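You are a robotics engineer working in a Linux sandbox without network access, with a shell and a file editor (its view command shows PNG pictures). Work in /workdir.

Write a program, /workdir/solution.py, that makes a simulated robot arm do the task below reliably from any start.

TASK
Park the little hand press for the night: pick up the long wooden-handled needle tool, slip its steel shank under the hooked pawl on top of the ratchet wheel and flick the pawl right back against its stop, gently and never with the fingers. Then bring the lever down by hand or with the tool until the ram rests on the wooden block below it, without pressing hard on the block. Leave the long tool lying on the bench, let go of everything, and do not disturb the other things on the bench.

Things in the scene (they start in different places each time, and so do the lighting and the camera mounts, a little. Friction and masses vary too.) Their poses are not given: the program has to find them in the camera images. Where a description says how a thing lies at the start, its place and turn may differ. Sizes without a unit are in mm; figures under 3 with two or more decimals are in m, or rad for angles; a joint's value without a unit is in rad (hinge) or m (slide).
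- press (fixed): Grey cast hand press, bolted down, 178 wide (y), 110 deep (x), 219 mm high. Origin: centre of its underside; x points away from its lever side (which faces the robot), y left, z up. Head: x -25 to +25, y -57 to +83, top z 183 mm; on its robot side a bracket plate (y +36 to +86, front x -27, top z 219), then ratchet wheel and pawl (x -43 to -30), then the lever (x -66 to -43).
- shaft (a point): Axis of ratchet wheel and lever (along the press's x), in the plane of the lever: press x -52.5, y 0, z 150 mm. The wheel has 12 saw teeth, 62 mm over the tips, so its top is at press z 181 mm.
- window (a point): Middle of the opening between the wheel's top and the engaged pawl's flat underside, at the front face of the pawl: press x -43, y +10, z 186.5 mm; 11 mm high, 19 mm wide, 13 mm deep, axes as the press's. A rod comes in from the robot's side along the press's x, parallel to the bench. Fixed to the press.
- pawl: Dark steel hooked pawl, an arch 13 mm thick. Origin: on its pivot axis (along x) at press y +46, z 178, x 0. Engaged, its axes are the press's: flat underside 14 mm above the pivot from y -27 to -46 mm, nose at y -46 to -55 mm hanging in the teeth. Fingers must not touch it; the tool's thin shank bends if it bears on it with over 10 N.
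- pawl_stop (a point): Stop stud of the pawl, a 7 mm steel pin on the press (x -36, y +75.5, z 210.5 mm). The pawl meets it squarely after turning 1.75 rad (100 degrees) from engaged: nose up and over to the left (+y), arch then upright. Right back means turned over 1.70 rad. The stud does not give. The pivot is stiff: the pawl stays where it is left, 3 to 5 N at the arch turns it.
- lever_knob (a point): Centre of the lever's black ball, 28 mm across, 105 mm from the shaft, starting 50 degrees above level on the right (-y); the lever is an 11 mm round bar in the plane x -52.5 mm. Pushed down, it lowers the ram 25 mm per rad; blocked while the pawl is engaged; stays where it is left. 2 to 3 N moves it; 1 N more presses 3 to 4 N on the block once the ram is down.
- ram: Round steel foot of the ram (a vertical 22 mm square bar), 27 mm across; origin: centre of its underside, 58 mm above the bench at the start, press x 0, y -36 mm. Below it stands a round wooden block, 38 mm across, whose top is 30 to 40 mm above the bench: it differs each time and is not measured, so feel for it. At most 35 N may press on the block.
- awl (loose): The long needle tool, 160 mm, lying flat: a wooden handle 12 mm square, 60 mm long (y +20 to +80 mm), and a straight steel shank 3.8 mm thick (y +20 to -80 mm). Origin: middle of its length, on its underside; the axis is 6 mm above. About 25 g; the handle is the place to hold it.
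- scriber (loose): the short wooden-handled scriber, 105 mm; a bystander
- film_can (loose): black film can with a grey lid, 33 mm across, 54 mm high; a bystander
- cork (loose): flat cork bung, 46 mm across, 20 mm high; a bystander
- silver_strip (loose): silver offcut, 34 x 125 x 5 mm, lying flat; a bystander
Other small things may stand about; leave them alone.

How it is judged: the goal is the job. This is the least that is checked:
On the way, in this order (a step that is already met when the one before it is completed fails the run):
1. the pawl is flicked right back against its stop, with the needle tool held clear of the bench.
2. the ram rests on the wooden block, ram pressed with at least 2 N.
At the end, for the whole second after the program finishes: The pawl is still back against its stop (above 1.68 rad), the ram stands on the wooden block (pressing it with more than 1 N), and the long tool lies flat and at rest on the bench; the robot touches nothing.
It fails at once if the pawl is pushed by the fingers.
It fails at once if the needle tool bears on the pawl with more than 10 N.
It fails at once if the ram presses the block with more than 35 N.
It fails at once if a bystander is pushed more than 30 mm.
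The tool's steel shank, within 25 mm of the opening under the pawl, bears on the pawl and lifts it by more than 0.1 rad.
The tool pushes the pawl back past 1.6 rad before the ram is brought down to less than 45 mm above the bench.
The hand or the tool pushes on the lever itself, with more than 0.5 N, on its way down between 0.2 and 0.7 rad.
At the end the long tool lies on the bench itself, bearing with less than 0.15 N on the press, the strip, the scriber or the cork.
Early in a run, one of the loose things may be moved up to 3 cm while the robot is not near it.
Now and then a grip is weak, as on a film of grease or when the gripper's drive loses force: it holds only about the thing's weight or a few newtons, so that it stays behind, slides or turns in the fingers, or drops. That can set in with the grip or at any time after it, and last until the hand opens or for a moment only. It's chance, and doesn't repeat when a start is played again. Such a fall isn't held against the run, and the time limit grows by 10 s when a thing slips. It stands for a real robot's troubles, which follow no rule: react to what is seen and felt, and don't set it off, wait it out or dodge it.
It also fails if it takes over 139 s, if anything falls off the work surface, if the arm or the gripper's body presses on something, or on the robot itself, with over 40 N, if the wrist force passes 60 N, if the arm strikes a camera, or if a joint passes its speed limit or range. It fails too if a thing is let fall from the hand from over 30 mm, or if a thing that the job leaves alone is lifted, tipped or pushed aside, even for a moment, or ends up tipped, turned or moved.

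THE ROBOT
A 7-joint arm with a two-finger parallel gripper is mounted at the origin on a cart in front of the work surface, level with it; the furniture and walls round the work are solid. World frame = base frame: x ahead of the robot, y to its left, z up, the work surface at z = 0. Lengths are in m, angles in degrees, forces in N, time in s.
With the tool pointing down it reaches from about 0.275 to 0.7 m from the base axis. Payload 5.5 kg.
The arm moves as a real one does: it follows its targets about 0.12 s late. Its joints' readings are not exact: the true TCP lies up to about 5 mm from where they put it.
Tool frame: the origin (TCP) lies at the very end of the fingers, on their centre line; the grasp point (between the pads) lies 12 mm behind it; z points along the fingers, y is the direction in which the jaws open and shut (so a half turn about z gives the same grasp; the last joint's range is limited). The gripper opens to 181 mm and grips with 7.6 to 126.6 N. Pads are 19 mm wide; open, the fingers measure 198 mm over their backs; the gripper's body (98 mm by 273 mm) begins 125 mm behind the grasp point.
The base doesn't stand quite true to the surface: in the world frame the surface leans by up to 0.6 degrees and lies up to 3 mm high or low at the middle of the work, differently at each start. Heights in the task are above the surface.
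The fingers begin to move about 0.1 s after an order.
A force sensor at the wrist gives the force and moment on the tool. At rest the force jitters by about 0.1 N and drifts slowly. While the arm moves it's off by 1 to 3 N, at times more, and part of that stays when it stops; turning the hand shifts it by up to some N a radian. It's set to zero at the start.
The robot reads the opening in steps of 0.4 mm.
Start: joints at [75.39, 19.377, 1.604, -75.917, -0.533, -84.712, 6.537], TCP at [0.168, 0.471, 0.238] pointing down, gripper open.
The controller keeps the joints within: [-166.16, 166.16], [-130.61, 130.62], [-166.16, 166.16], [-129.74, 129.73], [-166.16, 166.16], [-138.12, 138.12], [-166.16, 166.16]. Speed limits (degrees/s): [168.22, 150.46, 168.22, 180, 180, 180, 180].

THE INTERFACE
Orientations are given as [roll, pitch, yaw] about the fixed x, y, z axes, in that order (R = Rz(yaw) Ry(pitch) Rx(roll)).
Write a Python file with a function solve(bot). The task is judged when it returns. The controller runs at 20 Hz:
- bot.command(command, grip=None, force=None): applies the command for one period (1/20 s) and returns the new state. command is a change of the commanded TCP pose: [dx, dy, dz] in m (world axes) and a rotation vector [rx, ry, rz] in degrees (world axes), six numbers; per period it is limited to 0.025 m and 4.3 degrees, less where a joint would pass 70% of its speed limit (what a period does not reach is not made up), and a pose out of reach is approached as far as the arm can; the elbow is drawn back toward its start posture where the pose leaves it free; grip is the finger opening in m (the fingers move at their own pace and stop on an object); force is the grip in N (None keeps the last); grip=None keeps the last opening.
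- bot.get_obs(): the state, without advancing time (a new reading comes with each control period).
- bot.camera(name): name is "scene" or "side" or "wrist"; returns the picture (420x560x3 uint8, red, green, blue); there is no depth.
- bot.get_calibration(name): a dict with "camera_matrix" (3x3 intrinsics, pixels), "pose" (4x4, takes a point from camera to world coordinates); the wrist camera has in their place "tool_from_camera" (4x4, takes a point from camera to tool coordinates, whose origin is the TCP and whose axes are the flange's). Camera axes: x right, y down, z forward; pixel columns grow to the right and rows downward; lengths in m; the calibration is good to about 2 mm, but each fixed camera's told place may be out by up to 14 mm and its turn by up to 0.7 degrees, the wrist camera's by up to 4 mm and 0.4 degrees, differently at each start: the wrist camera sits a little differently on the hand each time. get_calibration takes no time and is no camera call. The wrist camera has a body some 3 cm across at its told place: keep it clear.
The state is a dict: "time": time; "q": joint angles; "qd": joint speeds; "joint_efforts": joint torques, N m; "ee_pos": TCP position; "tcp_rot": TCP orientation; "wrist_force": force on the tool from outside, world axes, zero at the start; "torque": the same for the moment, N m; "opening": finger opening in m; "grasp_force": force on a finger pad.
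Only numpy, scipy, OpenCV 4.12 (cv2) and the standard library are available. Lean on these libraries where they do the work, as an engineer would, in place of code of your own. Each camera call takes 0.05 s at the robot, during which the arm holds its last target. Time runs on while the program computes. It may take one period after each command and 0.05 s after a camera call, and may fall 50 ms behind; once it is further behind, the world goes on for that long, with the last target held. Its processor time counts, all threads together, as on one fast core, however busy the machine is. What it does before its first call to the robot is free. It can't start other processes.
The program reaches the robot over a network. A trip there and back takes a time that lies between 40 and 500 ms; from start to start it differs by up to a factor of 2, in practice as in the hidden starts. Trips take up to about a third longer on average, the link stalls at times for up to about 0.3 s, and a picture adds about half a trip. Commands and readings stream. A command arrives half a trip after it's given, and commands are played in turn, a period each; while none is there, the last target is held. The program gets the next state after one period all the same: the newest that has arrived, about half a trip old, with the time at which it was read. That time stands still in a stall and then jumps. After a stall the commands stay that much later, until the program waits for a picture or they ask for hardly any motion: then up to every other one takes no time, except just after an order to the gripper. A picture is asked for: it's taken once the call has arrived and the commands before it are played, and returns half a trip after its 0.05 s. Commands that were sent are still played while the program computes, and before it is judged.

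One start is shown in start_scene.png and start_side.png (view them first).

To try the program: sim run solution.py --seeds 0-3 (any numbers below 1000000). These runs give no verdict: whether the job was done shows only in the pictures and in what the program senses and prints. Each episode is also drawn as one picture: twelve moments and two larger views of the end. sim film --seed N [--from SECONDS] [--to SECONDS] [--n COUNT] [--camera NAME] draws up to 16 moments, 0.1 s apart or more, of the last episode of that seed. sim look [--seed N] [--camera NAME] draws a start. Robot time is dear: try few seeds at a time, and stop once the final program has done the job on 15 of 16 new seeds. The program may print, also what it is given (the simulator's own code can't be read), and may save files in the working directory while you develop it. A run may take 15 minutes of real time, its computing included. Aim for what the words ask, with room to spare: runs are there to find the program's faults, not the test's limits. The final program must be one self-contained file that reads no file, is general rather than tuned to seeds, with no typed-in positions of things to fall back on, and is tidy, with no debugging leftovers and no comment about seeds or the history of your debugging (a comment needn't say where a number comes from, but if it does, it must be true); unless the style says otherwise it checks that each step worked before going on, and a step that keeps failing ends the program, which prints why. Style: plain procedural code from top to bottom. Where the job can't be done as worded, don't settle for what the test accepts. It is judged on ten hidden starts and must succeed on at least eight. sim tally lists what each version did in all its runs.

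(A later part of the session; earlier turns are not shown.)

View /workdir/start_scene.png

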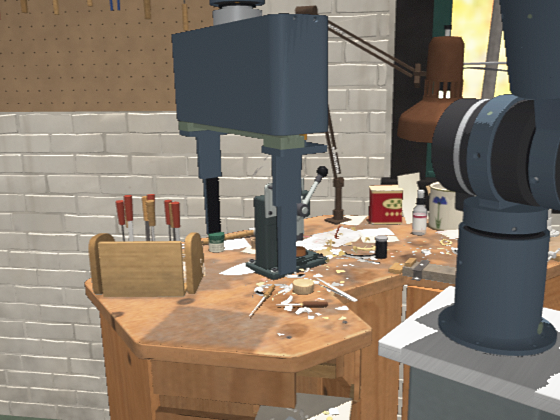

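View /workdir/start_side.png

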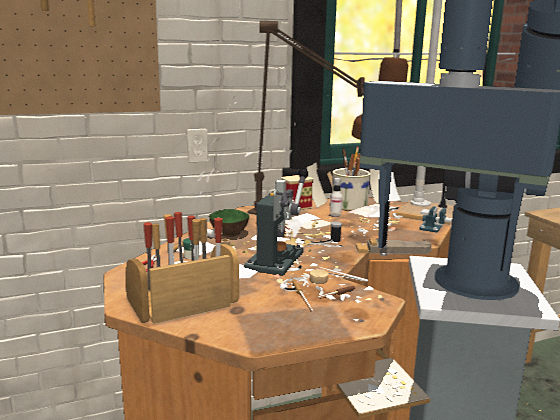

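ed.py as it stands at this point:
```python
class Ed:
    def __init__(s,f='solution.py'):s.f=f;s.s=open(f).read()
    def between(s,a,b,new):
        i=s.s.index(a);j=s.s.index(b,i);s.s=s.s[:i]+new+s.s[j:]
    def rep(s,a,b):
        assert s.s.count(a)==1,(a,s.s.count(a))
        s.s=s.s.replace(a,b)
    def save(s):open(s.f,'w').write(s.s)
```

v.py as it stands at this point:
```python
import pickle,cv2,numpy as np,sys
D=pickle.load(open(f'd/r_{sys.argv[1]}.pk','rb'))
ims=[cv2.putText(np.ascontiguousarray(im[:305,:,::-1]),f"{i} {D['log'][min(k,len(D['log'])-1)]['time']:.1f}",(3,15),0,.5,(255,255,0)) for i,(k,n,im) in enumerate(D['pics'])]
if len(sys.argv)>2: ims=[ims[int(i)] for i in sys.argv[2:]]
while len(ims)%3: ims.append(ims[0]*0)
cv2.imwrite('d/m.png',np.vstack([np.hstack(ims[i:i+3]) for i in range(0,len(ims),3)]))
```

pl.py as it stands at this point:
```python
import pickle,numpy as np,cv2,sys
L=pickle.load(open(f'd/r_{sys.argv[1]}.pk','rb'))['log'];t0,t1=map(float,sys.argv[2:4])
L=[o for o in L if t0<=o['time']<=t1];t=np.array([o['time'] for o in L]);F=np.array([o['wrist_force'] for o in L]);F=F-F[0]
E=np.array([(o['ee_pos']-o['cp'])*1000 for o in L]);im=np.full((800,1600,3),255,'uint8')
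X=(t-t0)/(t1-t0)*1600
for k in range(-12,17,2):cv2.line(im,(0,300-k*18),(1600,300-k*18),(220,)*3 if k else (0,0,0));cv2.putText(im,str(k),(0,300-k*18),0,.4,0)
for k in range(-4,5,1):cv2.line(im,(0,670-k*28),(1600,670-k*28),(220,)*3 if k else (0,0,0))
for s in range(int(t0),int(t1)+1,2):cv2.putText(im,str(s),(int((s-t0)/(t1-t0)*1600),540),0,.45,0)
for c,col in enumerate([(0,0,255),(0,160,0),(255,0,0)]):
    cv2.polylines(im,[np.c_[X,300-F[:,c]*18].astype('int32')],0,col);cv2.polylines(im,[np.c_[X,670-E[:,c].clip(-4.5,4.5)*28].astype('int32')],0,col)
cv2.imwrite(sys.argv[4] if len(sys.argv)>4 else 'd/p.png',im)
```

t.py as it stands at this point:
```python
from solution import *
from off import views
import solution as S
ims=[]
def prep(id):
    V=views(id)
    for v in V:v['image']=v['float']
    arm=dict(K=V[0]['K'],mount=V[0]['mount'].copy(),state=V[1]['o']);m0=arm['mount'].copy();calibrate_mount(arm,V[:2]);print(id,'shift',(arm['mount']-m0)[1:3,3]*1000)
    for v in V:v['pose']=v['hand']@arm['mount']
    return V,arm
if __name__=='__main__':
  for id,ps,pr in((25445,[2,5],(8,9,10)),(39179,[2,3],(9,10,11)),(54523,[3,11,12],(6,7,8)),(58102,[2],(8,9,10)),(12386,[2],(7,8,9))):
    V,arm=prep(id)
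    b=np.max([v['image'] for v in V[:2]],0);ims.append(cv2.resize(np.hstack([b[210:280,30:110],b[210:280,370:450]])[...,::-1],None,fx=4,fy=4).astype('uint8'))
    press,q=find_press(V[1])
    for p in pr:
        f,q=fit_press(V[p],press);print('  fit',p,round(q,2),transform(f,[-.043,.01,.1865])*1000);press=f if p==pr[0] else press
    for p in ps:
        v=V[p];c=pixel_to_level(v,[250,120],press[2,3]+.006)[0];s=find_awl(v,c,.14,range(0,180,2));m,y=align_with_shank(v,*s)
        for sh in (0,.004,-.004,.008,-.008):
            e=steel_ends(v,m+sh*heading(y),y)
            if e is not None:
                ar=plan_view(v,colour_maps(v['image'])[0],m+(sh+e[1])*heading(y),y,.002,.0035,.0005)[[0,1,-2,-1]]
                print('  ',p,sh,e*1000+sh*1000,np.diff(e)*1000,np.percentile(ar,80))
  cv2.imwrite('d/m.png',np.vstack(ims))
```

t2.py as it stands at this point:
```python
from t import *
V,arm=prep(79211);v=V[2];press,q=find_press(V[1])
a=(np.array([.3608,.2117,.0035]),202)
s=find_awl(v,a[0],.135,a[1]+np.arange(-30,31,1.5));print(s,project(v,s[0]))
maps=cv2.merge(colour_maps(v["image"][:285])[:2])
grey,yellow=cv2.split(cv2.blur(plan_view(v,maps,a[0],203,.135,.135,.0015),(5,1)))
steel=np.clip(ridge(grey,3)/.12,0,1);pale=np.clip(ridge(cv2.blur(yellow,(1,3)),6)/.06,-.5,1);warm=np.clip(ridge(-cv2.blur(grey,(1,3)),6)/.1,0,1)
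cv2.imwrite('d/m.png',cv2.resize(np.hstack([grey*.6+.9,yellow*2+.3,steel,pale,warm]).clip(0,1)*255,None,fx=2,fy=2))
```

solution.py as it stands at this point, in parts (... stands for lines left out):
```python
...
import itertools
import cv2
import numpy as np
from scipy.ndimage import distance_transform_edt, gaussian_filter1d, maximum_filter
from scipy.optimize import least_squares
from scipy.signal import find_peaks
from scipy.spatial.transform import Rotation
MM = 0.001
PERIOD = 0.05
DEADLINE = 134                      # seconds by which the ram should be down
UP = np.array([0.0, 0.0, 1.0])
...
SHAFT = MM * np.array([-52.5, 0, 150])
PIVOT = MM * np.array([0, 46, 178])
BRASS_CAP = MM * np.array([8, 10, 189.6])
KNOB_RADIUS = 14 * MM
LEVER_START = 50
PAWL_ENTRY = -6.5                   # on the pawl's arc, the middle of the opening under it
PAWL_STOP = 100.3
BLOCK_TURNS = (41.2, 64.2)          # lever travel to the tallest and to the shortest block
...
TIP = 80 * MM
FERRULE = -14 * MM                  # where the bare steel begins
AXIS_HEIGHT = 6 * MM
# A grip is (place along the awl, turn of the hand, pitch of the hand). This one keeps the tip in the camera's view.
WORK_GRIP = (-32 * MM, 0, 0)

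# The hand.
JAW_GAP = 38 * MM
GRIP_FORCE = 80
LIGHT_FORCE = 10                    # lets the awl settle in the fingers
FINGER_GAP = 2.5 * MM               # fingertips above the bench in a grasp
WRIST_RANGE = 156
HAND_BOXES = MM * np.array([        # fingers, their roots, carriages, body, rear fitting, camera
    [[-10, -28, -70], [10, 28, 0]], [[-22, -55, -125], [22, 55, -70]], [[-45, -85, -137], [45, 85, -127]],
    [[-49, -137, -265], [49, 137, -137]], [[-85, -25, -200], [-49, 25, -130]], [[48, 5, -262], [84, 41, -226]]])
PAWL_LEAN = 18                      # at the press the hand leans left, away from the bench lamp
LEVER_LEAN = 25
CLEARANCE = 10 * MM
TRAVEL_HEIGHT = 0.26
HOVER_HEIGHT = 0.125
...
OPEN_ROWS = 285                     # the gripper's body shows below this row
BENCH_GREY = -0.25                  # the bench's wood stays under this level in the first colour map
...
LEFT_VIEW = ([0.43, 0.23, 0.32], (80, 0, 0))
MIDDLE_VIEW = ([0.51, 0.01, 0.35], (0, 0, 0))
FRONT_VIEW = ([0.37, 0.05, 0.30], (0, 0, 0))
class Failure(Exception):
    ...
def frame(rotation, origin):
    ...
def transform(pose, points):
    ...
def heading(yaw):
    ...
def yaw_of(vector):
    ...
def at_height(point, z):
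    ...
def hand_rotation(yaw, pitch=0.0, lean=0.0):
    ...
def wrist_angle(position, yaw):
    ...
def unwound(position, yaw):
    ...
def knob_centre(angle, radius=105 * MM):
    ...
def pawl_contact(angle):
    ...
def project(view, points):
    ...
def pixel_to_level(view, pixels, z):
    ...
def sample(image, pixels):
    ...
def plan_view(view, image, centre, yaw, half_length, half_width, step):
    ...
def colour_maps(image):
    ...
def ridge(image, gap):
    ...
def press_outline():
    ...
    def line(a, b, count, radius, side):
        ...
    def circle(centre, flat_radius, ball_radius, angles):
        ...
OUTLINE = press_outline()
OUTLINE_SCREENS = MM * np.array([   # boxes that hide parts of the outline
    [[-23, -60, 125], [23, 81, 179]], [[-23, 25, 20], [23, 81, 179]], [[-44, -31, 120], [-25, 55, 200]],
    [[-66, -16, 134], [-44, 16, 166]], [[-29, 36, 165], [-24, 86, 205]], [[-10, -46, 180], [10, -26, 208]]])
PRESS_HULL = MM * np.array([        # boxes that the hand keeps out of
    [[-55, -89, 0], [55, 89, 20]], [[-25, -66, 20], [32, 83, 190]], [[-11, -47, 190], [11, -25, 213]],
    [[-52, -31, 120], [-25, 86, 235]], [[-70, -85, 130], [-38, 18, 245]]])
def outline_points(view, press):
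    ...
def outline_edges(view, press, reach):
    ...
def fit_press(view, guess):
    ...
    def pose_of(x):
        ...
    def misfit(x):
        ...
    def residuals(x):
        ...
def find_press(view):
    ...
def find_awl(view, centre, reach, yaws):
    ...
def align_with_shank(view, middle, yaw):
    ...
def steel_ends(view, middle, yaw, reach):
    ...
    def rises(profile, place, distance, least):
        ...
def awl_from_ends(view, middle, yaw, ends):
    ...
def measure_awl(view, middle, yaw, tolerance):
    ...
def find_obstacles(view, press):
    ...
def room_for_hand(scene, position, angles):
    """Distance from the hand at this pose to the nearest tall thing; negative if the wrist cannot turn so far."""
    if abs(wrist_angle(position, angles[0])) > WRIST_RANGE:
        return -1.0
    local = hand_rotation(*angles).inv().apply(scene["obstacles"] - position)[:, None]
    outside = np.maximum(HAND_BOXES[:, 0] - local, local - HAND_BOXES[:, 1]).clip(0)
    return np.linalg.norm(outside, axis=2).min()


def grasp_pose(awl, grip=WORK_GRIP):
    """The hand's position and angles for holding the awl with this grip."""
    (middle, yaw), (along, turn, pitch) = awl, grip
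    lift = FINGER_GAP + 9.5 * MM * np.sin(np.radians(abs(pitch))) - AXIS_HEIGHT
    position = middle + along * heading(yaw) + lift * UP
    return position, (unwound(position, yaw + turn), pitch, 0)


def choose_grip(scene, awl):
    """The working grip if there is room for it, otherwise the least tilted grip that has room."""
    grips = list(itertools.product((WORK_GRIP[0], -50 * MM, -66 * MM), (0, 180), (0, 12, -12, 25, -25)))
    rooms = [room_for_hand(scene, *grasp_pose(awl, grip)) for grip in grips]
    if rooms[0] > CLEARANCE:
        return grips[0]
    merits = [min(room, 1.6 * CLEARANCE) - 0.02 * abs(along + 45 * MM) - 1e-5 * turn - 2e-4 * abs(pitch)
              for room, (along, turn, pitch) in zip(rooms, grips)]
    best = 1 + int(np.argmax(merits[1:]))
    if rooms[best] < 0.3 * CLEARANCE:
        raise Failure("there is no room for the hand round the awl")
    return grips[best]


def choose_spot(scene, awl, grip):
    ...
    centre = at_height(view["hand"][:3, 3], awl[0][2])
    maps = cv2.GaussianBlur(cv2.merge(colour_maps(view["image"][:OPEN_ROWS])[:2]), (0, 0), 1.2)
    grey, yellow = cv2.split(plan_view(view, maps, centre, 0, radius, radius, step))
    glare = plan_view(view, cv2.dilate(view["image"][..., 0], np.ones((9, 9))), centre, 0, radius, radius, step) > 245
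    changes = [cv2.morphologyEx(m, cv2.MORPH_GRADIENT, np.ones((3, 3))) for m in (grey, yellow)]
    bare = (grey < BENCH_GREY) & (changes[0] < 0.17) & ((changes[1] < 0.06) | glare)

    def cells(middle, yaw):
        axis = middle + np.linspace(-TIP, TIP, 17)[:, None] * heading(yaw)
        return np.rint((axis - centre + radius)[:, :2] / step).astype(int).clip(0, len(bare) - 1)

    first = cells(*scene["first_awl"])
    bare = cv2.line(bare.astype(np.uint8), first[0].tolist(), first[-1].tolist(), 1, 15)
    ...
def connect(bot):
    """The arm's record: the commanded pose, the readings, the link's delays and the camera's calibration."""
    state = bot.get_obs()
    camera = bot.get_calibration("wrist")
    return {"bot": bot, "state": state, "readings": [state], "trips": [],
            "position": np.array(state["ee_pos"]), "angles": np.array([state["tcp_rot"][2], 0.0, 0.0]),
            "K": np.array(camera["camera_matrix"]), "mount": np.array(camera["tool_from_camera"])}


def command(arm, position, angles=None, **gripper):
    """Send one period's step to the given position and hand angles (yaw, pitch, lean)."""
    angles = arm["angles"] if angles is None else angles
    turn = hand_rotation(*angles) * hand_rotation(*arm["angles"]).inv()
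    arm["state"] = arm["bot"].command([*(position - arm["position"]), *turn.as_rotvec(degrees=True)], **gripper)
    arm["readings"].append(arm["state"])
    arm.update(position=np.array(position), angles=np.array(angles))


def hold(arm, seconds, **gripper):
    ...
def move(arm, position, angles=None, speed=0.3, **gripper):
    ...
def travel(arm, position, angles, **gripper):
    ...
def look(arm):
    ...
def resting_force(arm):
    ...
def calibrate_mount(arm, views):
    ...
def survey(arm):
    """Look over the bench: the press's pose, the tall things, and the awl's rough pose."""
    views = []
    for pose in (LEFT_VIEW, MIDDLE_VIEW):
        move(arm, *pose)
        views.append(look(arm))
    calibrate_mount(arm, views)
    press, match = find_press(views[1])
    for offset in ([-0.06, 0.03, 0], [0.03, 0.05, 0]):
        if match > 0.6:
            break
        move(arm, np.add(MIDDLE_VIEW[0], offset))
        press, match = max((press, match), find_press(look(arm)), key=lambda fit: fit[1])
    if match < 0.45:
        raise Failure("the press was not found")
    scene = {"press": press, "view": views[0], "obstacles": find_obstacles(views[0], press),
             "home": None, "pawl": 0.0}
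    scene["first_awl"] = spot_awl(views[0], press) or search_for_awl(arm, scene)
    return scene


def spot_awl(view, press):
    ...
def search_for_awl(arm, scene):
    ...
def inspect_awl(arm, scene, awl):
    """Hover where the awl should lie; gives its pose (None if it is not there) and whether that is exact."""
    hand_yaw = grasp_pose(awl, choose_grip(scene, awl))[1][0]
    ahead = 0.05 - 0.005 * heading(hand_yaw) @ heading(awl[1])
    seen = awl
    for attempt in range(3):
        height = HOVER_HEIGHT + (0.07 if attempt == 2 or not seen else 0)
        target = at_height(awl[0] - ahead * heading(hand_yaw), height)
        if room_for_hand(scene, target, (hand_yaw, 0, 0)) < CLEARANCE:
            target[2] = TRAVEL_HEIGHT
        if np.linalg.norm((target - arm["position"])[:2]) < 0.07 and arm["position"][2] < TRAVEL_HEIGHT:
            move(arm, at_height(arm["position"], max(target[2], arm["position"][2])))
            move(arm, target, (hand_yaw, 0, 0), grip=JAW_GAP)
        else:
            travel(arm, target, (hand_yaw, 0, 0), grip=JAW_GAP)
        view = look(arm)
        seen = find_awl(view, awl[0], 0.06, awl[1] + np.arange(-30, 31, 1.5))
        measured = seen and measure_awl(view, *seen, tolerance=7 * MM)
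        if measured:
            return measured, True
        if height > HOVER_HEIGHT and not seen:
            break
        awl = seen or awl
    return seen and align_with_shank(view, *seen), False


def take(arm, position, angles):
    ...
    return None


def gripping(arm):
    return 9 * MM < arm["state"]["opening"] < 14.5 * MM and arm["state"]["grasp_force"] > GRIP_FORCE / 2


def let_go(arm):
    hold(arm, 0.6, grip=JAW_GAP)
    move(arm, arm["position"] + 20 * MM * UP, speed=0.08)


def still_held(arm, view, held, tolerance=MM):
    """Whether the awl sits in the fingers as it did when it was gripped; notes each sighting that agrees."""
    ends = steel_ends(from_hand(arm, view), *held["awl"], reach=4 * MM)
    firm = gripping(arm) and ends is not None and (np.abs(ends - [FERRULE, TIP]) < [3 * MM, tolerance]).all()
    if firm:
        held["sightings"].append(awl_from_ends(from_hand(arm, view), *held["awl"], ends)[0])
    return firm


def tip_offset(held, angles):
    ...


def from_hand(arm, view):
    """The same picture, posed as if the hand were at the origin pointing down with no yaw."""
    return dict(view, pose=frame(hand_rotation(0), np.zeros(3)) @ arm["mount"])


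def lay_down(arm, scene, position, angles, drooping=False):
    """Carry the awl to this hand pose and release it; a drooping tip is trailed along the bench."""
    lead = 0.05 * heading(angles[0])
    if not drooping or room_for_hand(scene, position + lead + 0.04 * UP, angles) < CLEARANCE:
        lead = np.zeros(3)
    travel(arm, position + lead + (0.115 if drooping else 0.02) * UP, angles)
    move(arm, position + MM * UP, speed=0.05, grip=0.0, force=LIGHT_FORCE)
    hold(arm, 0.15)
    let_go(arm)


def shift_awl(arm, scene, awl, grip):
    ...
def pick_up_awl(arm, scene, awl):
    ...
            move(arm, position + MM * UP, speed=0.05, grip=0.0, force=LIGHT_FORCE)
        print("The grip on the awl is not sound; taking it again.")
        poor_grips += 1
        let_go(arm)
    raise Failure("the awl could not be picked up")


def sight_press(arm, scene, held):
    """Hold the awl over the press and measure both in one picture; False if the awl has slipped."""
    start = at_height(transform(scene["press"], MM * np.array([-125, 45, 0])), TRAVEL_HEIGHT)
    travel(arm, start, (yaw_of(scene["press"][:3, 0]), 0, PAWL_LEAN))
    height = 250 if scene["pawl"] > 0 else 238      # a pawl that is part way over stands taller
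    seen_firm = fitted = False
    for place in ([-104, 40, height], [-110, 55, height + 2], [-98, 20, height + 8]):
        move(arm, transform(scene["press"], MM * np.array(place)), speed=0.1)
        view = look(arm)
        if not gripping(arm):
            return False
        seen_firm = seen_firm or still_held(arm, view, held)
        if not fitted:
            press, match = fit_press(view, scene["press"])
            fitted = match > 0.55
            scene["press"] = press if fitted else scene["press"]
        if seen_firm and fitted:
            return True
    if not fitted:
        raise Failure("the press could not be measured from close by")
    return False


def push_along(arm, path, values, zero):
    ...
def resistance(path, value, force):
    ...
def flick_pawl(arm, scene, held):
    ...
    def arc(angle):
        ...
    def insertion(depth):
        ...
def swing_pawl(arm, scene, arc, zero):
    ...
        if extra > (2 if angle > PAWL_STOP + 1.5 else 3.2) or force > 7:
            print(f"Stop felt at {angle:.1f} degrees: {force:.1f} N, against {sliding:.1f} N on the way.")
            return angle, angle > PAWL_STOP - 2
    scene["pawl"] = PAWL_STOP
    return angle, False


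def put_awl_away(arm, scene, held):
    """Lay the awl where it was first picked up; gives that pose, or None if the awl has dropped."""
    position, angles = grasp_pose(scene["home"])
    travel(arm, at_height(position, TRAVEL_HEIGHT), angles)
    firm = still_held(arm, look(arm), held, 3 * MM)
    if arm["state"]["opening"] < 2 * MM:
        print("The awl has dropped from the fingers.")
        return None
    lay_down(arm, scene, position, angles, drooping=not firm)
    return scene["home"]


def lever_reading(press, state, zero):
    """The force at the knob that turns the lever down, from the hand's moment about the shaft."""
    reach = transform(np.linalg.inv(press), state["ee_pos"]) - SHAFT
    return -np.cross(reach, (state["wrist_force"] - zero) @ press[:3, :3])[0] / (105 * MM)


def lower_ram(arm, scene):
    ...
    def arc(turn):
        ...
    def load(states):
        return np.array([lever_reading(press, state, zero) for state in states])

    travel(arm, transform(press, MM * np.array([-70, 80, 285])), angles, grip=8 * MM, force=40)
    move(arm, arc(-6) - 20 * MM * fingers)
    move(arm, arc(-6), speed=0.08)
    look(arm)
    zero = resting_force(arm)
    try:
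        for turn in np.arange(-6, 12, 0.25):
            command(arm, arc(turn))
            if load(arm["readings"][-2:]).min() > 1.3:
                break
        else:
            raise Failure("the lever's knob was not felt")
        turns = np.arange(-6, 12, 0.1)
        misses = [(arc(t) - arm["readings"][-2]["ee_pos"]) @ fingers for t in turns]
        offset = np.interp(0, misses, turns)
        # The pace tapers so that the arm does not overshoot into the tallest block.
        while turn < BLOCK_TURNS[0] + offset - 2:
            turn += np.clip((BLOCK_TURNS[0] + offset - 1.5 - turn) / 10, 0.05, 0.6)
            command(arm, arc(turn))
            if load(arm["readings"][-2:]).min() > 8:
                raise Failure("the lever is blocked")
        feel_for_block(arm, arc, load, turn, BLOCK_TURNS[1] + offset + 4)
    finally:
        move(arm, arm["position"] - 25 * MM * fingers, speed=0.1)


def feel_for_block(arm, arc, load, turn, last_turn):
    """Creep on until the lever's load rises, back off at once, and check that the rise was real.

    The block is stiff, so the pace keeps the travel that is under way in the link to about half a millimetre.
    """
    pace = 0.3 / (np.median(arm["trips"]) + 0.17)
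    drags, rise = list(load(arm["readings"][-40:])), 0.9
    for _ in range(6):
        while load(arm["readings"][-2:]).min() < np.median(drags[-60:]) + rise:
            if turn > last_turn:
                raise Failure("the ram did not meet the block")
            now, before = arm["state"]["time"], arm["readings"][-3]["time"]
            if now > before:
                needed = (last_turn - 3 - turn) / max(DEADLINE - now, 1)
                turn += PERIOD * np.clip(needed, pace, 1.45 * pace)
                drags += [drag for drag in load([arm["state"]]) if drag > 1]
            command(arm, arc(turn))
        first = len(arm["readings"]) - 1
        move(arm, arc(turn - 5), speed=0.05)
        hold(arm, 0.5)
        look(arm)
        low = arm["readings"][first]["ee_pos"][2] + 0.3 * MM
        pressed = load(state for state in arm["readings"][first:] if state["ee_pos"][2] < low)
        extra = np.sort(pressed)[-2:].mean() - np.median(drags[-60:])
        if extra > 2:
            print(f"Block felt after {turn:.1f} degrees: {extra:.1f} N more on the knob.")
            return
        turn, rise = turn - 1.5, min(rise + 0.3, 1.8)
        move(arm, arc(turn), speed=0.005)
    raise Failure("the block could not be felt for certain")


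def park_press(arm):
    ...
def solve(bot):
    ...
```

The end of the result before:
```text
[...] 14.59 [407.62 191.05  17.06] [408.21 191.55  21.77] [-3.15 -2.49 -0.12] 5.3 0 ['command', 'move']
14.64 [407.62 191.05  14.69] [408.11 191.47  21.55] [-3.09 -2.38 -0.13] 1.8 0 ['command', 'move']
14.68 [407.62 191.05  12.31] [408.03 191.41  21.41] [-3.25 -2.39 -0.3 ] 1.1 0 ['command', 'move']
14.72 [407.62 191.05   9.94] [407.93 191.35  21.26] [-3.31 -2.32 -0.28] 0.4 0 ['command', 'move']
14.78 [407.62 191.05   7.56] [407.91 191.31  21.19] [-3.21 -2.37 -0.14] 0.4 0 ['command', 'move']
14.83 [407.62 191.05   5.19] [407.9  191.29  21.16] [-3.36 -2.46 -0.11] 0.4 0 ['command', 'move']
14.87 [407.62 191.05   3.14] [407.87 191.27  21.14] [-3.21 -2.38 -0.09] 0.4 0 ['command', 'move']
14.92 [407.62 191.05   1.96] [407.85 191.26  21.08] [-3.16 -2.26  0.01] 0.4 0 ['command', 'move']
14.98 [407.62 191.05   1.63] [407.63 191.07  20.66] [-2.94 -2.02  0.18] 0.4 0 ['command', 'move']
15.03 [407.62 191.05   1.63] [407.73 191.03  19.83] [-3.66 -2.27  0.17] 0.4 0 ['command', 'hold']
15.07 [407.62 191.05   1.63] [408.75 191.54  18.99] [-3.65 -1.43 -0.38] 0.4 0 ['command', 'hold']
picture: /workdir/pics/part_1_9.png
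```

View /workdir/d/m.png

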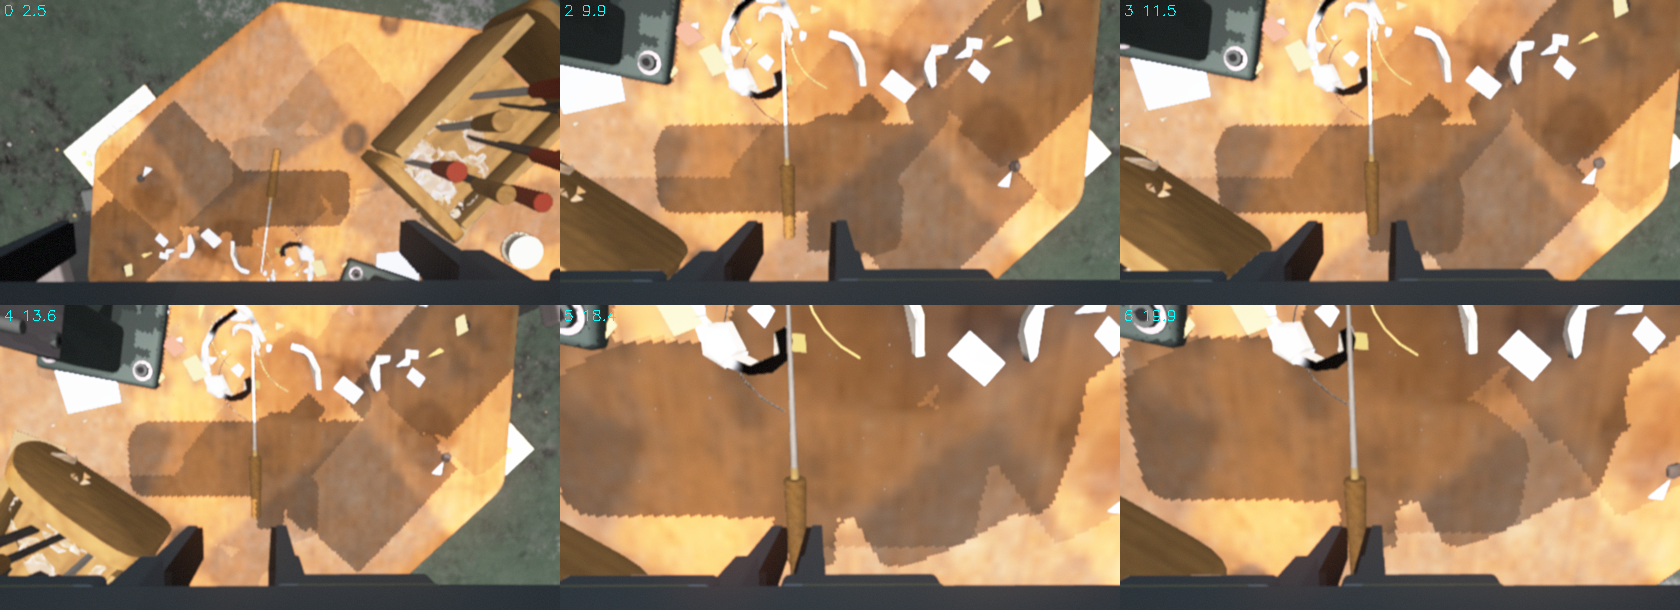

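```bash
cd /workdir; python3 - <<'E'
from ed import Ed
e=Ed()
e.rep('JAW_GAP = 38','JAW_GAP = 36')
e.rep('WRIST_RANGE','WRIST_RANGE') if 0 else None
e.rep('FINGER_GAP = 2.5 * MM               # fingertips above the bench in a grasp\n','FINGER_GAP = 2.5 * MM               # fingertips above the bench in a grasp\nOVER_HANDLE = 14 * MM               # this much higher, shut fingers still clear an awl that has dropped\n')
e.between('def choose_grip','    def cells(middle','''def bare_bench(view, centre, yaw, radius, step):
    """Plan view of where the bench shows with nothing on it."""
    maps = cv2.GaussianBlur(cv2.merge(colour_maps(view["image"][:OPEN_ROWS])[:2]), (0, 0), 1.2)
    grey, yellow = cv2.split(plan_view(view, maps, centre, yaw, radius, radius, step))
    glare = plan_view(view, cv2.dilate(view["image"][..., 0], np.ones((9, 9))), centre, yaw, radius, radius, step) > 245
    changes = [cv2.morphologyEx(m, cv2.MORPH_GRADIENT, np.ones((3, 3))) for m in (grey, yellow)]
    return (grey < BENCH_GREY) & (changes[0] < 0.17) & ((changes[1] < 0.06) | glare)


def litter_under_fingers(view, awl, along):
    """The share of the open fingers' landing places that is not bare bench."""
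    bare = bare_bench(view, awl[0] + along * heading(awl[1]), awl[1], 30 * MM, 2 * MM)
    return 1 - bare[np.r_[0:9, 22:31], 9:22].mean()


def choose_grip(scene, awl, view=None):
    """The working grip if there is room for it, otherwise the least tilted grip that has room.

    Given a picture, as for an awl that fell among other things, the fingers are also kept off those.
    """
    places = (WORK_GRIP[0], -50 * MM, -66 * MM)
    litter = {along: litter_under_fingers(view, awl, along) if view else 0 for along in places}
    grips = list(itertools.product(places, (0, 180), (0, 12, -12, 25, -25)))
    rooms = [room_for_hand(scene, *grasp_pose(awl, grip)) for grip in grips]
    if rooms[0] > CLEARANCE and litter[places[0]] < min(litter.values()) + 0.1:
        return WORK_GRIP
    merits = [min(room, 1.6 * CLEARANCE) - 0.02 * (litter[along] + abs(along + 45 * MM)) - 1e-5 * turn
              - 2e-4 * abs(pitch) - (room < 0.3 * CLEARANCE) for room, (along, turn, pitch) in zip(rooms, grips)]
    best = 1 + int(np.argmax(merits[1:]))
    if rooms[best] < 0.3 * CLEARANCE:
        raise Failure("there is no room for the hand round the awl")
    return grips[best]


def choose_spot(scene, awl, grip):
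    """A pose on bare bench where the awl can be laid with `grip` and taken again with the working grip."""
    step, radius = 2 * MM, 0.2
    centre = at_height(scene["view"]["hand"][:3, 3], awl[0][2])
    bare = bare_bench(scene["view"], centre, 0, radius, step)

''')
e.rep('''"readings": [state], "trips": [],''','''"readings": [state], "trips": [], "force": GRIP_FORCE,''')
e.rep('''angles=np.array(angles))
''','''angles=np.array(angles), force=gripper.get("force", arm["force"]))
''')
e.rep('''grasp_force"] > GRIP_FORCE / 2''','''grasp_force"] > 0.6 * arm["force"]''')
e.rep('''"home": None, "pawl": 0.0}''','''"home": None, "pawl": 0.0, "fallen": False, "deadline": DEADLINE}''')
e.rep('''"""Hover where the awl should lie; gives its pose (None if it is not there) and whether that is exact."""''','''"""Hover where the awl should lie; gives its pose (None if not there), whether that is exact, and the picture."""''')
e.rep('return measured, True','return measured, True, view')
e.rep('''    return seen and align_with_shank(view, *seen), False''','''    return seen and align_with_shank(view, *seen), False, view''')
e.rep('''        if height > HOVER_HEIGHT and not seen:
            break
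''','''        if height > HOVER_HEIGHT:
            break
''')
e.rep('''    seen = awl
    for attempt in range(3):
        height = HOVER_HEIGHT + (0.07 if attempt == 2 or not seen else 0)
''','''    height = HOVER_HEIGHT
    for _ in range(3):
''')
e.rep('''        if height > HOVER_HEIGHT:
            break
        awl = seen or awl
''','''        if height > HOVER_HEIGHT:
            break
        # Centre on an awl that was out of place; otherwise try from higher up.
        if not seen or np.linalg.norm(seen[0] - awl[0]) < 12 * MM:
            height += 0.07
        awl = seen or awl
''')
e.between('def let_go','def still_held','''def let_go(arm):
    hold(arm, 0.5, grip=JAW_GAP)
    move(arm, arm["position"] + 20 * MM * UP, speed=0.08)


''')
e.between('def lay_down','def sight_press','''def lay_down(arm, scene, position, angles, held=None):
    """Carry the awl to this hand pose and release it; False if it dropped on the way.

    It comes down backward in a light grip, so that a drooping tip would trail along the bench.
    """
    lead = 0.05 * heading(angles[0])
    if room_for_hand(scene, position + lead + 0.04 * UP, angles) < CLEARANCE:
        lead = np.zeros(3)
    if arm["state"]["opening"] > 2 * MM:
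        travel(arm, position + lead + 0.125 * UP, angles)
    if arm["state"]["opening"] < 2 * MM:
        print("The awl has dropped from the fingers.")
        scene["deadline"] = DEADLINE + SLIP_ALLOWANCE
        return False
    move(arm, position + OVER_HANDLE * UP, speed=0.15, grip=0.0, force=LIGHT_FORCE)
    view = look(arm)
    if still_held(arm, view, held, 3 * MM) if held else gripping(arm):
        move(arm, position + MM * UP, speed=0.05)
        hold(arm, 0.15)
    let_go(arm)
    return True


def lift(arm, position, held=None):
    """Raise the awl just off the bench and check the grip; lets go again if it is not sound."""
    move(arm, position + OVER_HANDLE * UP, speed=0.08)
    view = look(arm)
    sound = still_held(arm, view, held) if held else gripping(arm)
    if not sound:
        let_go(arm)
    return sound


def shift_awl(arm, scene, awl, grip):
    """Move the awl, held with `grip`, to a clear place where the working grip fits; gives where it should lie."""
    spot = choose_spot(scene, awl, grip)
    position, angles = grasp_pose(awl, grip)
    if not take(arm, position, angles):
        let_go(arm)
        return awl
    if not lift(arm, position):
        return awl
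    position, angles = grasp_pose(spot, grip)
    return spot if lay_down(arm, scene, position + 2 * MM * UP, angles) else None


def pick_up_awl(arm, scene, awl):
    """Take the awl, last known at `awl` or lost if None, in the working grip; gives its pose in the hand."""
    poor_grips = 0
    for _ in range(7):
        if awl is None:
            awl, scene["fallen"] = search_for_awl(arm, scene), True
        awl, exact, view = inspect_awl(arm, scene, awl)
        if awl is None:
            continue
        grip = choose_grip(scene, awl, view if scene["fallen"] else None)
        if not exact or grip != WORK_GRIP or poor_grips == 2:
            poor_grips = 0
            awl = shift_awl(arm, scene, awl if exact else (awl[0] + 3 * MM * UP, awl[1]), grip)
            continue
        position, angles = grasp_pose(awl)
        view = take(arm, position, angles)
        expected = np.array([-WORK_GRIP[0], 0, AXIS_HEIGHT - FINGER_GAP])
        in_hand = view and measure_awl(from_hand(arm, view), expected, 0, tolerance=6.5 * MM)
        if in_hand:
            held = {"awl": in_hand, "sightings": [in_hand[0]]}
            if lift(arm, position, held):
                scene["home"] = scene["home"] or (choose_spot(scene, awl, grip) if scene["fallen"] else awl)
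                return held
        else:
            let_go(arm)
        print("The grip on the awl is not sound; taking it again.")
        poor_grips += 1
    raise Failure("the awl could not be picked up")


''')
e.between('def put_awl_away','def lever_reading','''def put_awl_away(arm, scene, held):
    """Lay the awl at its place on the bench; gives that pose, or None if the awl has dropped."""
    return scene["home"] if lay_down(arm, scene, *grasp_pose(scene["home"]), held) else None


''')
e.rep('UP = np','SLIP_ALLOWANCE = 10\nUP = np')
e.rep('feel_for_block(arm, arc, load, turn, BLOCK_TURNS[1] + offset + 4)','feel_for_block(arm, arc, load, turn, BLOCK_TURNS[1] + offset + 4, scene["deadline"])')
e.rep('turn, last_turn):','turn, last_turn, deadline):')
e.rep('max(DEADLINE - now','max(deadline - now')
e.save()
E
cat > fB.py <<'E'
_c=_Bot.command;_S=dict(n=0);_sp=sight_press
def sight_press(*a):
    r=_sp(*a);_S['n']=_S['n'] or 1;return r
def _cmd(s,c,**k):
    if _S['n']:
        _S['n']+=1
        if _S['n']==25:print('INJECT',s.log[-1]['time'])
        if 25<=_S['n']<31:k.update(grip=.016)
        if _S['n']==31:k.update(grip=0)
    return _c(s,c,**k)
_Bot.command=_cmd
E
cat > fA.py <<'E'
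_c=_Bot.command;_S=dict(on=False,n=0);_sw2=swing_pawl
def swing_pawl(*a):
    _S['n']=_S['n'] or 1;return _sw2(*a)
def _cmd(s,c,**k):
    if _S['n']:_S['n']+=1
    if _S['n']==35:_S['on']=True;print('INJECT',s.log[-1]['time'])
    _S['f']=k.get('force',_S.get('f',80))
    if _S['on'] and k.get('grip',0)>.02:_S['on']=False
    if _S['on']:k.update(grip=0,force=7.6)
    o=_c(s,c,**k)
    return dict(o,grasp_force=_S['f']) if _S['on'] else o
_Bot.command=_cmd
E
cat solution.py wrap.py fA.py > devA.py; cat solution.py wrap.py fB.py > devB.py; sim run devA.py --seeds 9; sim run devB.py --seeds 3
```

```text
seed 9: ran (106.78 s, 0.92 s of it while the program computed)
  peaks (forces smoothed over 0.04 s; joint_speed as a share of its limit): {'wrist_N': 15.5, 'joint_speed': 0.45}
  printed:
    id 12386
      [5.0 p1] find_press [576.3 -33.   -0.3] 5.2 q0.81
      [5.0 p1] spot_awl [427.3 175.7   5.7] 350.0
      [5.0 p1] choose_grip ((-0.032, 0, 0), np.float64(0.091))
      [9.1 p2] measure_awl [439.1 185.1   4.1] 349.3
      [9.1 p2] choose_grip ((-0.032, 0, 0), np.float64(0.085))
      [13.0 p3] measure_awl [32.6 -0.1  4.3] 0.0
      [14.4 p4] still_held (False, array([0.1, 0.3]))
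    The grip on the awl is not sound; taking it again.
      [15.3 p4] choose_grip ((-0.032, 0, 0), np.float64(0.085))
      [17.4 p5] measure_awl [441.6 185.5   6.1] 349.0
      [17.4 p5] choose_grip ((-0.032, 0, 0), np.float64(0.083))
      [21.3 p6] measure_awl [32.  -0.   2.5] 0.1
      [22.6 p7] still_held (True, array([ 0. , -0.1]))
      [26.8 p8] still_held (True, array([0. , 0.1]))
      [26.8 p8] sight_press (True, array([573.9, -31.6,  -1.7]), '')
      [29.9 p9] still_held (True, array([ 0. , -0.1]))
    INJECT 34.9333
    The pawl did not follow the awl at 27 degrees (force 0.8 N).
        gap to pawl mm 5.3 max 3.8
      [36.9 p9] flick_pawl False
      [42.1 p10] still_held (False, array([ 0. , -3.5]))
    The pawl is not back yet; taking a fresh grip on the awl.
      [43.1 p10] choose_grip ((-0.032, 0, 0), np.float64(0.083))
      [45.1 p11] measure_awl [439.4 183.6   6.1] 346.8
      [45.1 p11] choose_grip ((-0.032, 0, 0), np.float64(0.089))
      [49.0 p12] measure_awl [31.7 -0.2  2.5] 0.1
      [50.3 p13] still_held (True, array([ 0. , -0.1]))
      [54.0 p14] still_held (True, array([-0.1,  0. ]))
      [54.0 p14] sight_press (True, array([574.6, -29.8,  -1. ]), '')
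      [57.2 p15] still_held (True, array([ 0. , -0.8]))
    Stop felt at 102.0 degrees: 5.1 N, against 2.7 N on the way.
        gap to pawl mm 9.0 max 5.7
      [73.2 p16] flick_pawl True
      [78.3 p17] still_held (True, array([ 0.2, -0.9]))
      [79.8 p17] choose_grip ((-0.032, 0, 0), np.float64(0.083))
      [81.9 p18] measure_awl [441.4 185.1   5.7] 348.9
    Block felt after 47.7 degrees: 5.4 N more on the knob.
      [104.4 p20] feel_for_block (np.float64(41.8), np.float64(2.6))
      [104.8 p20] lower_ram ('trip', np.float64(0.37))
    The press is parked.
seed 9 drawn, picture: /workdir/pics/film_30_9.png
1 run
seed 3: stopped at 35.09 s: the force at the wrist passed 60 N (35.09 s, 1.45 s of it while the program computed)
  peaks (forces smoothed over 0.04 s; joint_speed as a share of its limit): {'wrist_N': 60.07, 'joint_speed': 0.5}
  printed:
    id 54523
      [5.7 p1] find_press [515.5 -31.1  -2.7] -15.6 q0.63
      [5.7 p1] spot_awl [389.5 255.5   3.3] 294.0
      [5.7 p1] choose_grip ((-0.032, 0, 0), np.float64(0.069))
      [10.4 p2] measure_awl [406.2 256.7   5.6] 295.7
      [10.4 p2] choose_grip ((-0.032, 0, 0), np.float64(0.065))
      [14.6 p3] measure_awl [33.8 -0.3  0.7] 0.2
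      [16.3 p4] still_held (True, array([0., 0.]))
      [21.0 p5] still_held (True, array([ 0. , -0.2]))
      [21.0 p5] sight_press (True, array([518.4, -29.2,  -4. ]), '')
    INJECT 22.1833
      [24.5 p6] still_held (False, None)
      [25.3 p6] flick_pawl False
    The awl has dropped from the fingers.
    The pawl is not back yet; taking a fresh grip on the awl.
      [28.1 p7] spot_awl [378.2  82.4   2. ] 272.0
      [28.1 p7] choose_grip ((-0.05, 0, 0), np.float64(0.024))
      [32.5 p8] measure_awl [381.4  76.9  -4.7] 271.9
      [32.5 p8] choose_grip ((-0.05, 0, 0), np.float64(0.018))
      [32.5 p8] choose_spot [430.2 270.7  -4.7] 0.0
seed 3 drawn, picture: /workdir/pics/film_31_3.png
1 run
```

```bash
cd /workdir; python3 v.py 54523 3 5 6 7 8; mv d/m.png d/m1.png; python3 v.py 12386 9 10 11 14 15 16;python3 -c "
import cv2,numpy as np
cv2.imwrite('d/m.png',np.vstack([cv2.imread(f'd/m{k}.png') for k in ('1','')]))
import pickle
np.set_printoptions(precision=2,suppress=True,linewidth=170)
for o in pickle.load(open('d/r_54523.pk','rb'))['log'][-6:]:print(round(o['time'],2),o['cp']*1000,o['ee_pos']*1000,o['wrist_force'])"; sim film --seed 3 --from 34.6 --to 35.1 --n 4 --camera wrist
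```

View /workdir/d/m.png

```text
34.55 [379.66 126.89  -7.97] [381.59 126.92   7.37] [-1.19 -2.68 -0.96]
34.6 [379.66 126.89  -8.15] [381.13 126.94   5.8 ] [-1.57 -2.34 -0.93]
34.65 [379.66 126.89  -8.15] [381.02 127.04   5.17] [-1.56 -2.45 -0.78]
34.7 [379.66 126.89  -8.15] [381.18 127.28   4.99] [-1.44 -2.53 -0.29]
34.75 [379.66 126.89  -8.15] [381.43 127.55   4.78] [-1.4  -2.45  0.19]
34.77 [379.66 126.89  -8.15] [381.52 127.62   4.66] [-1.61 -2.26 -0.02]
picture: /workdir/pics/part_2_3.png
```

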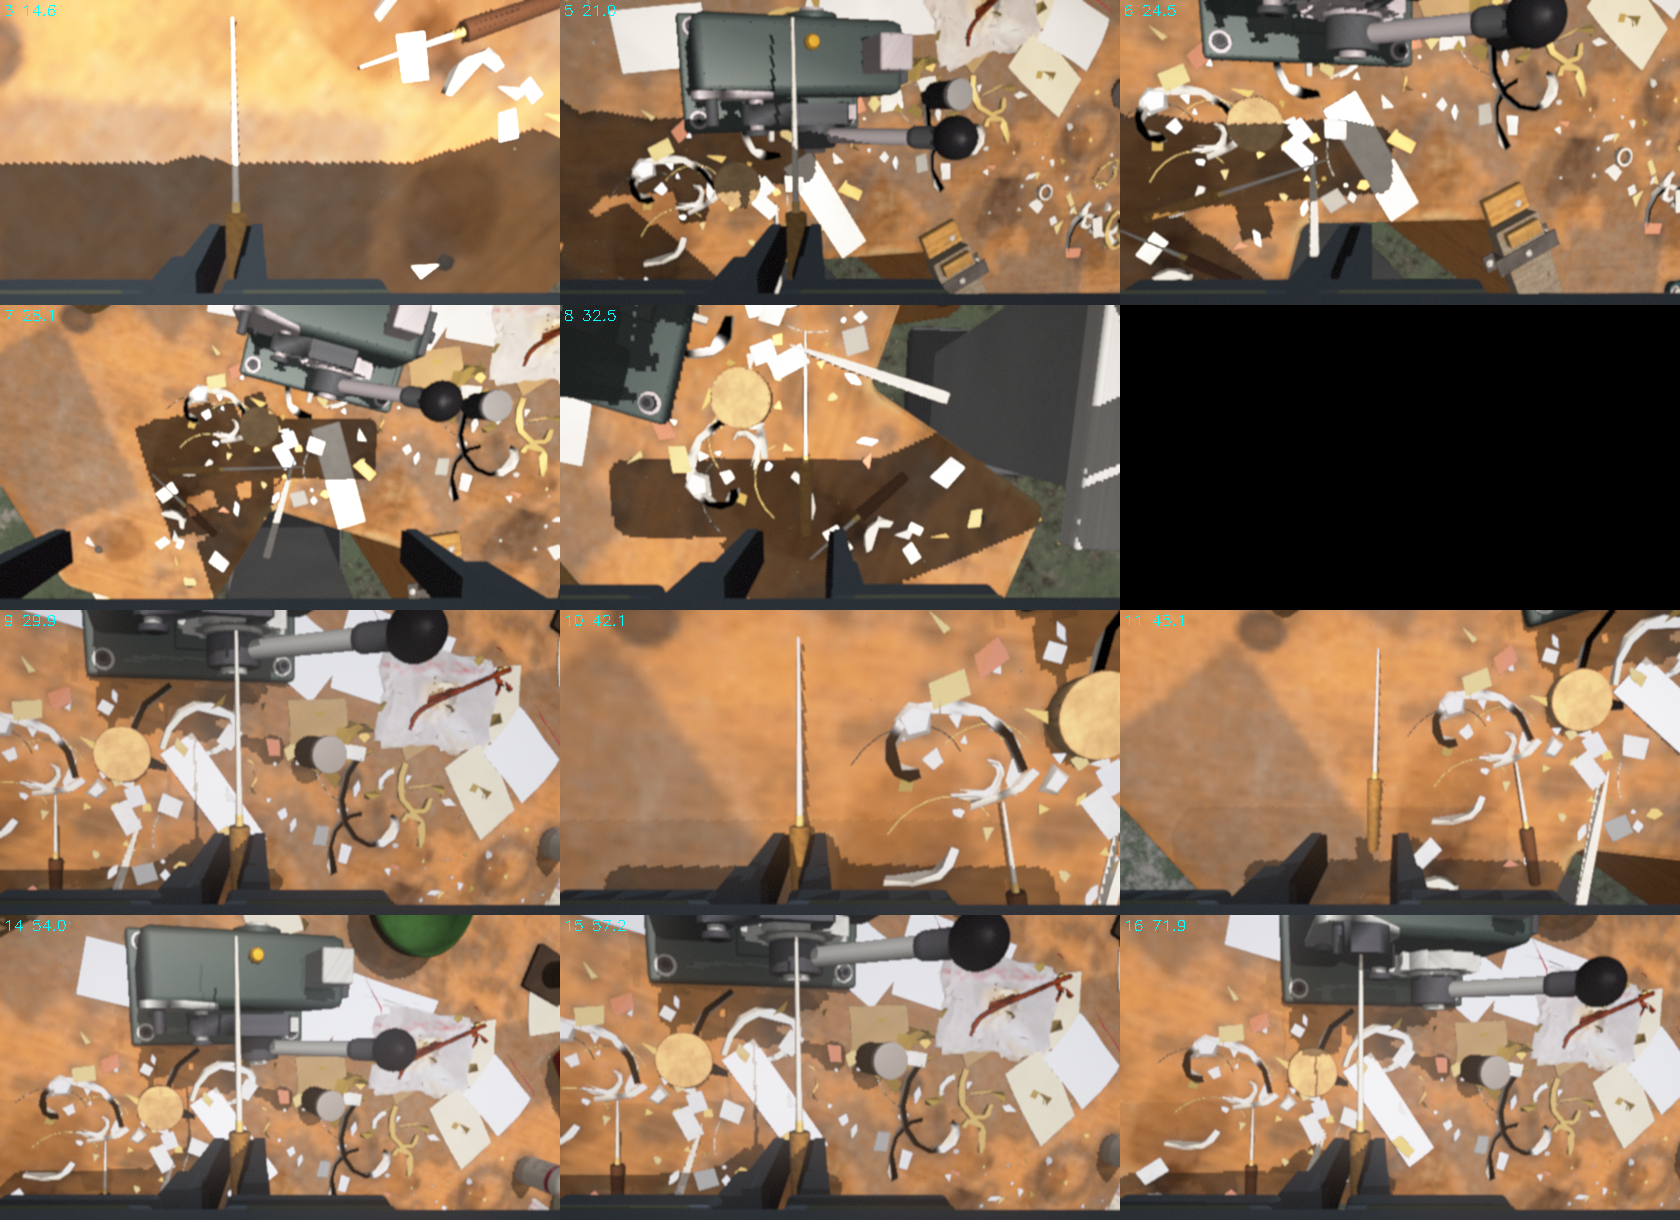

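```bash
cd /workdir; python3 pl.py 12386 57 74; cat > t2.py <<'E'
from t import *
import pickle
for o in pickle.load(open('d/r_12386.pk','rb'))['log']:
  if 12.2<o['time']<15:print(round(o['time'],2),round(o['opening']*1000,1),round(o['grasp_force']),end=' | ')
V,arm=prep(12386);press,q=find_press(V[1])
for p in (8,9,14,15,16):
    f,q=fit_press(V[p],press);print('  fit',p,round(q,2),transform(f,[-.043,.01,.1865])*1000,Rotation.from_matrix(f[:3,:3]).as_euler('xyz',degrees=True));press=f if p in(8,14) else press
V,arm=prep(54523);v=V[8];m,y=align_with_shank(v,np.array([.3814,.0769,.003]),272);print(steel_ends(v,m,y,.013))
im=plan_view(v,v['image'],m,y,.1,.012,.000125)[...,::-1];cv2.imwrite('d/p.png',np.vstack([cv2.imread('d/p.png'),(255*(im[:,:1600]/255)**.6).astype('uint8')]))
E
python3 t2.py
```

View /workdir/d/p.png

```text
12.26 11.0 80 | 12.31 11.0 80 | 12.37 11.0 80 | 13.04 11.0 80 | 13.09 11.0 80 | 13.15 11.0 80 | 13.2 11.0 80 | 13.22 11.0 80 | 13.23 11.0 80 | 13.28 11.0 80 | 13.37 11.0 80 | 13.42 11.0 80 | 13.47 11.0 80 | 13.52 11.0 80 | 13.57 11.0 80 | 13.62 11.0 80 | 13.62 11.0 80 | 13.73 11.0 80 | 14.39 0.4 0 | 14.45 0.4 0 | 14.5 0.4 0 | 14.55 0.4 0 | 14.6 0.4 0 | 14.64 0.4 0 | 14.68 0.4 0 | 14.73 0.4 0 | 14.79 0.4 0 | 14.84 0.4 0 | 14.88 1.4 0 | 14.93 7.8 0 | 14.99 20.6 0 | 12386 shift [-2.03   1.864]
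  fit 8 0.76 [530.5869 -25.3786 184.8888] [-0.0805  0.1346  5.4222]
  fit 9 0.86 [529.4468 -24.3814 185.1638] [-0.0299  0.3217  5.3298]
  fit 14 0.76 [531.2673 -23.4661 185.6179] [-0.1515  0.136   5.5608]
  fit 15 0.85 [529.5494 -23.9458 185.3016] [-0.0735  0.3209  5.3802]
  fit 16 0.86 [530.9947 -28.0398 182.3966] [0.8403 0.2721 5.5418]
54523 shift [-0.0899  3.1641]
[-0.0134  0.0787]
```

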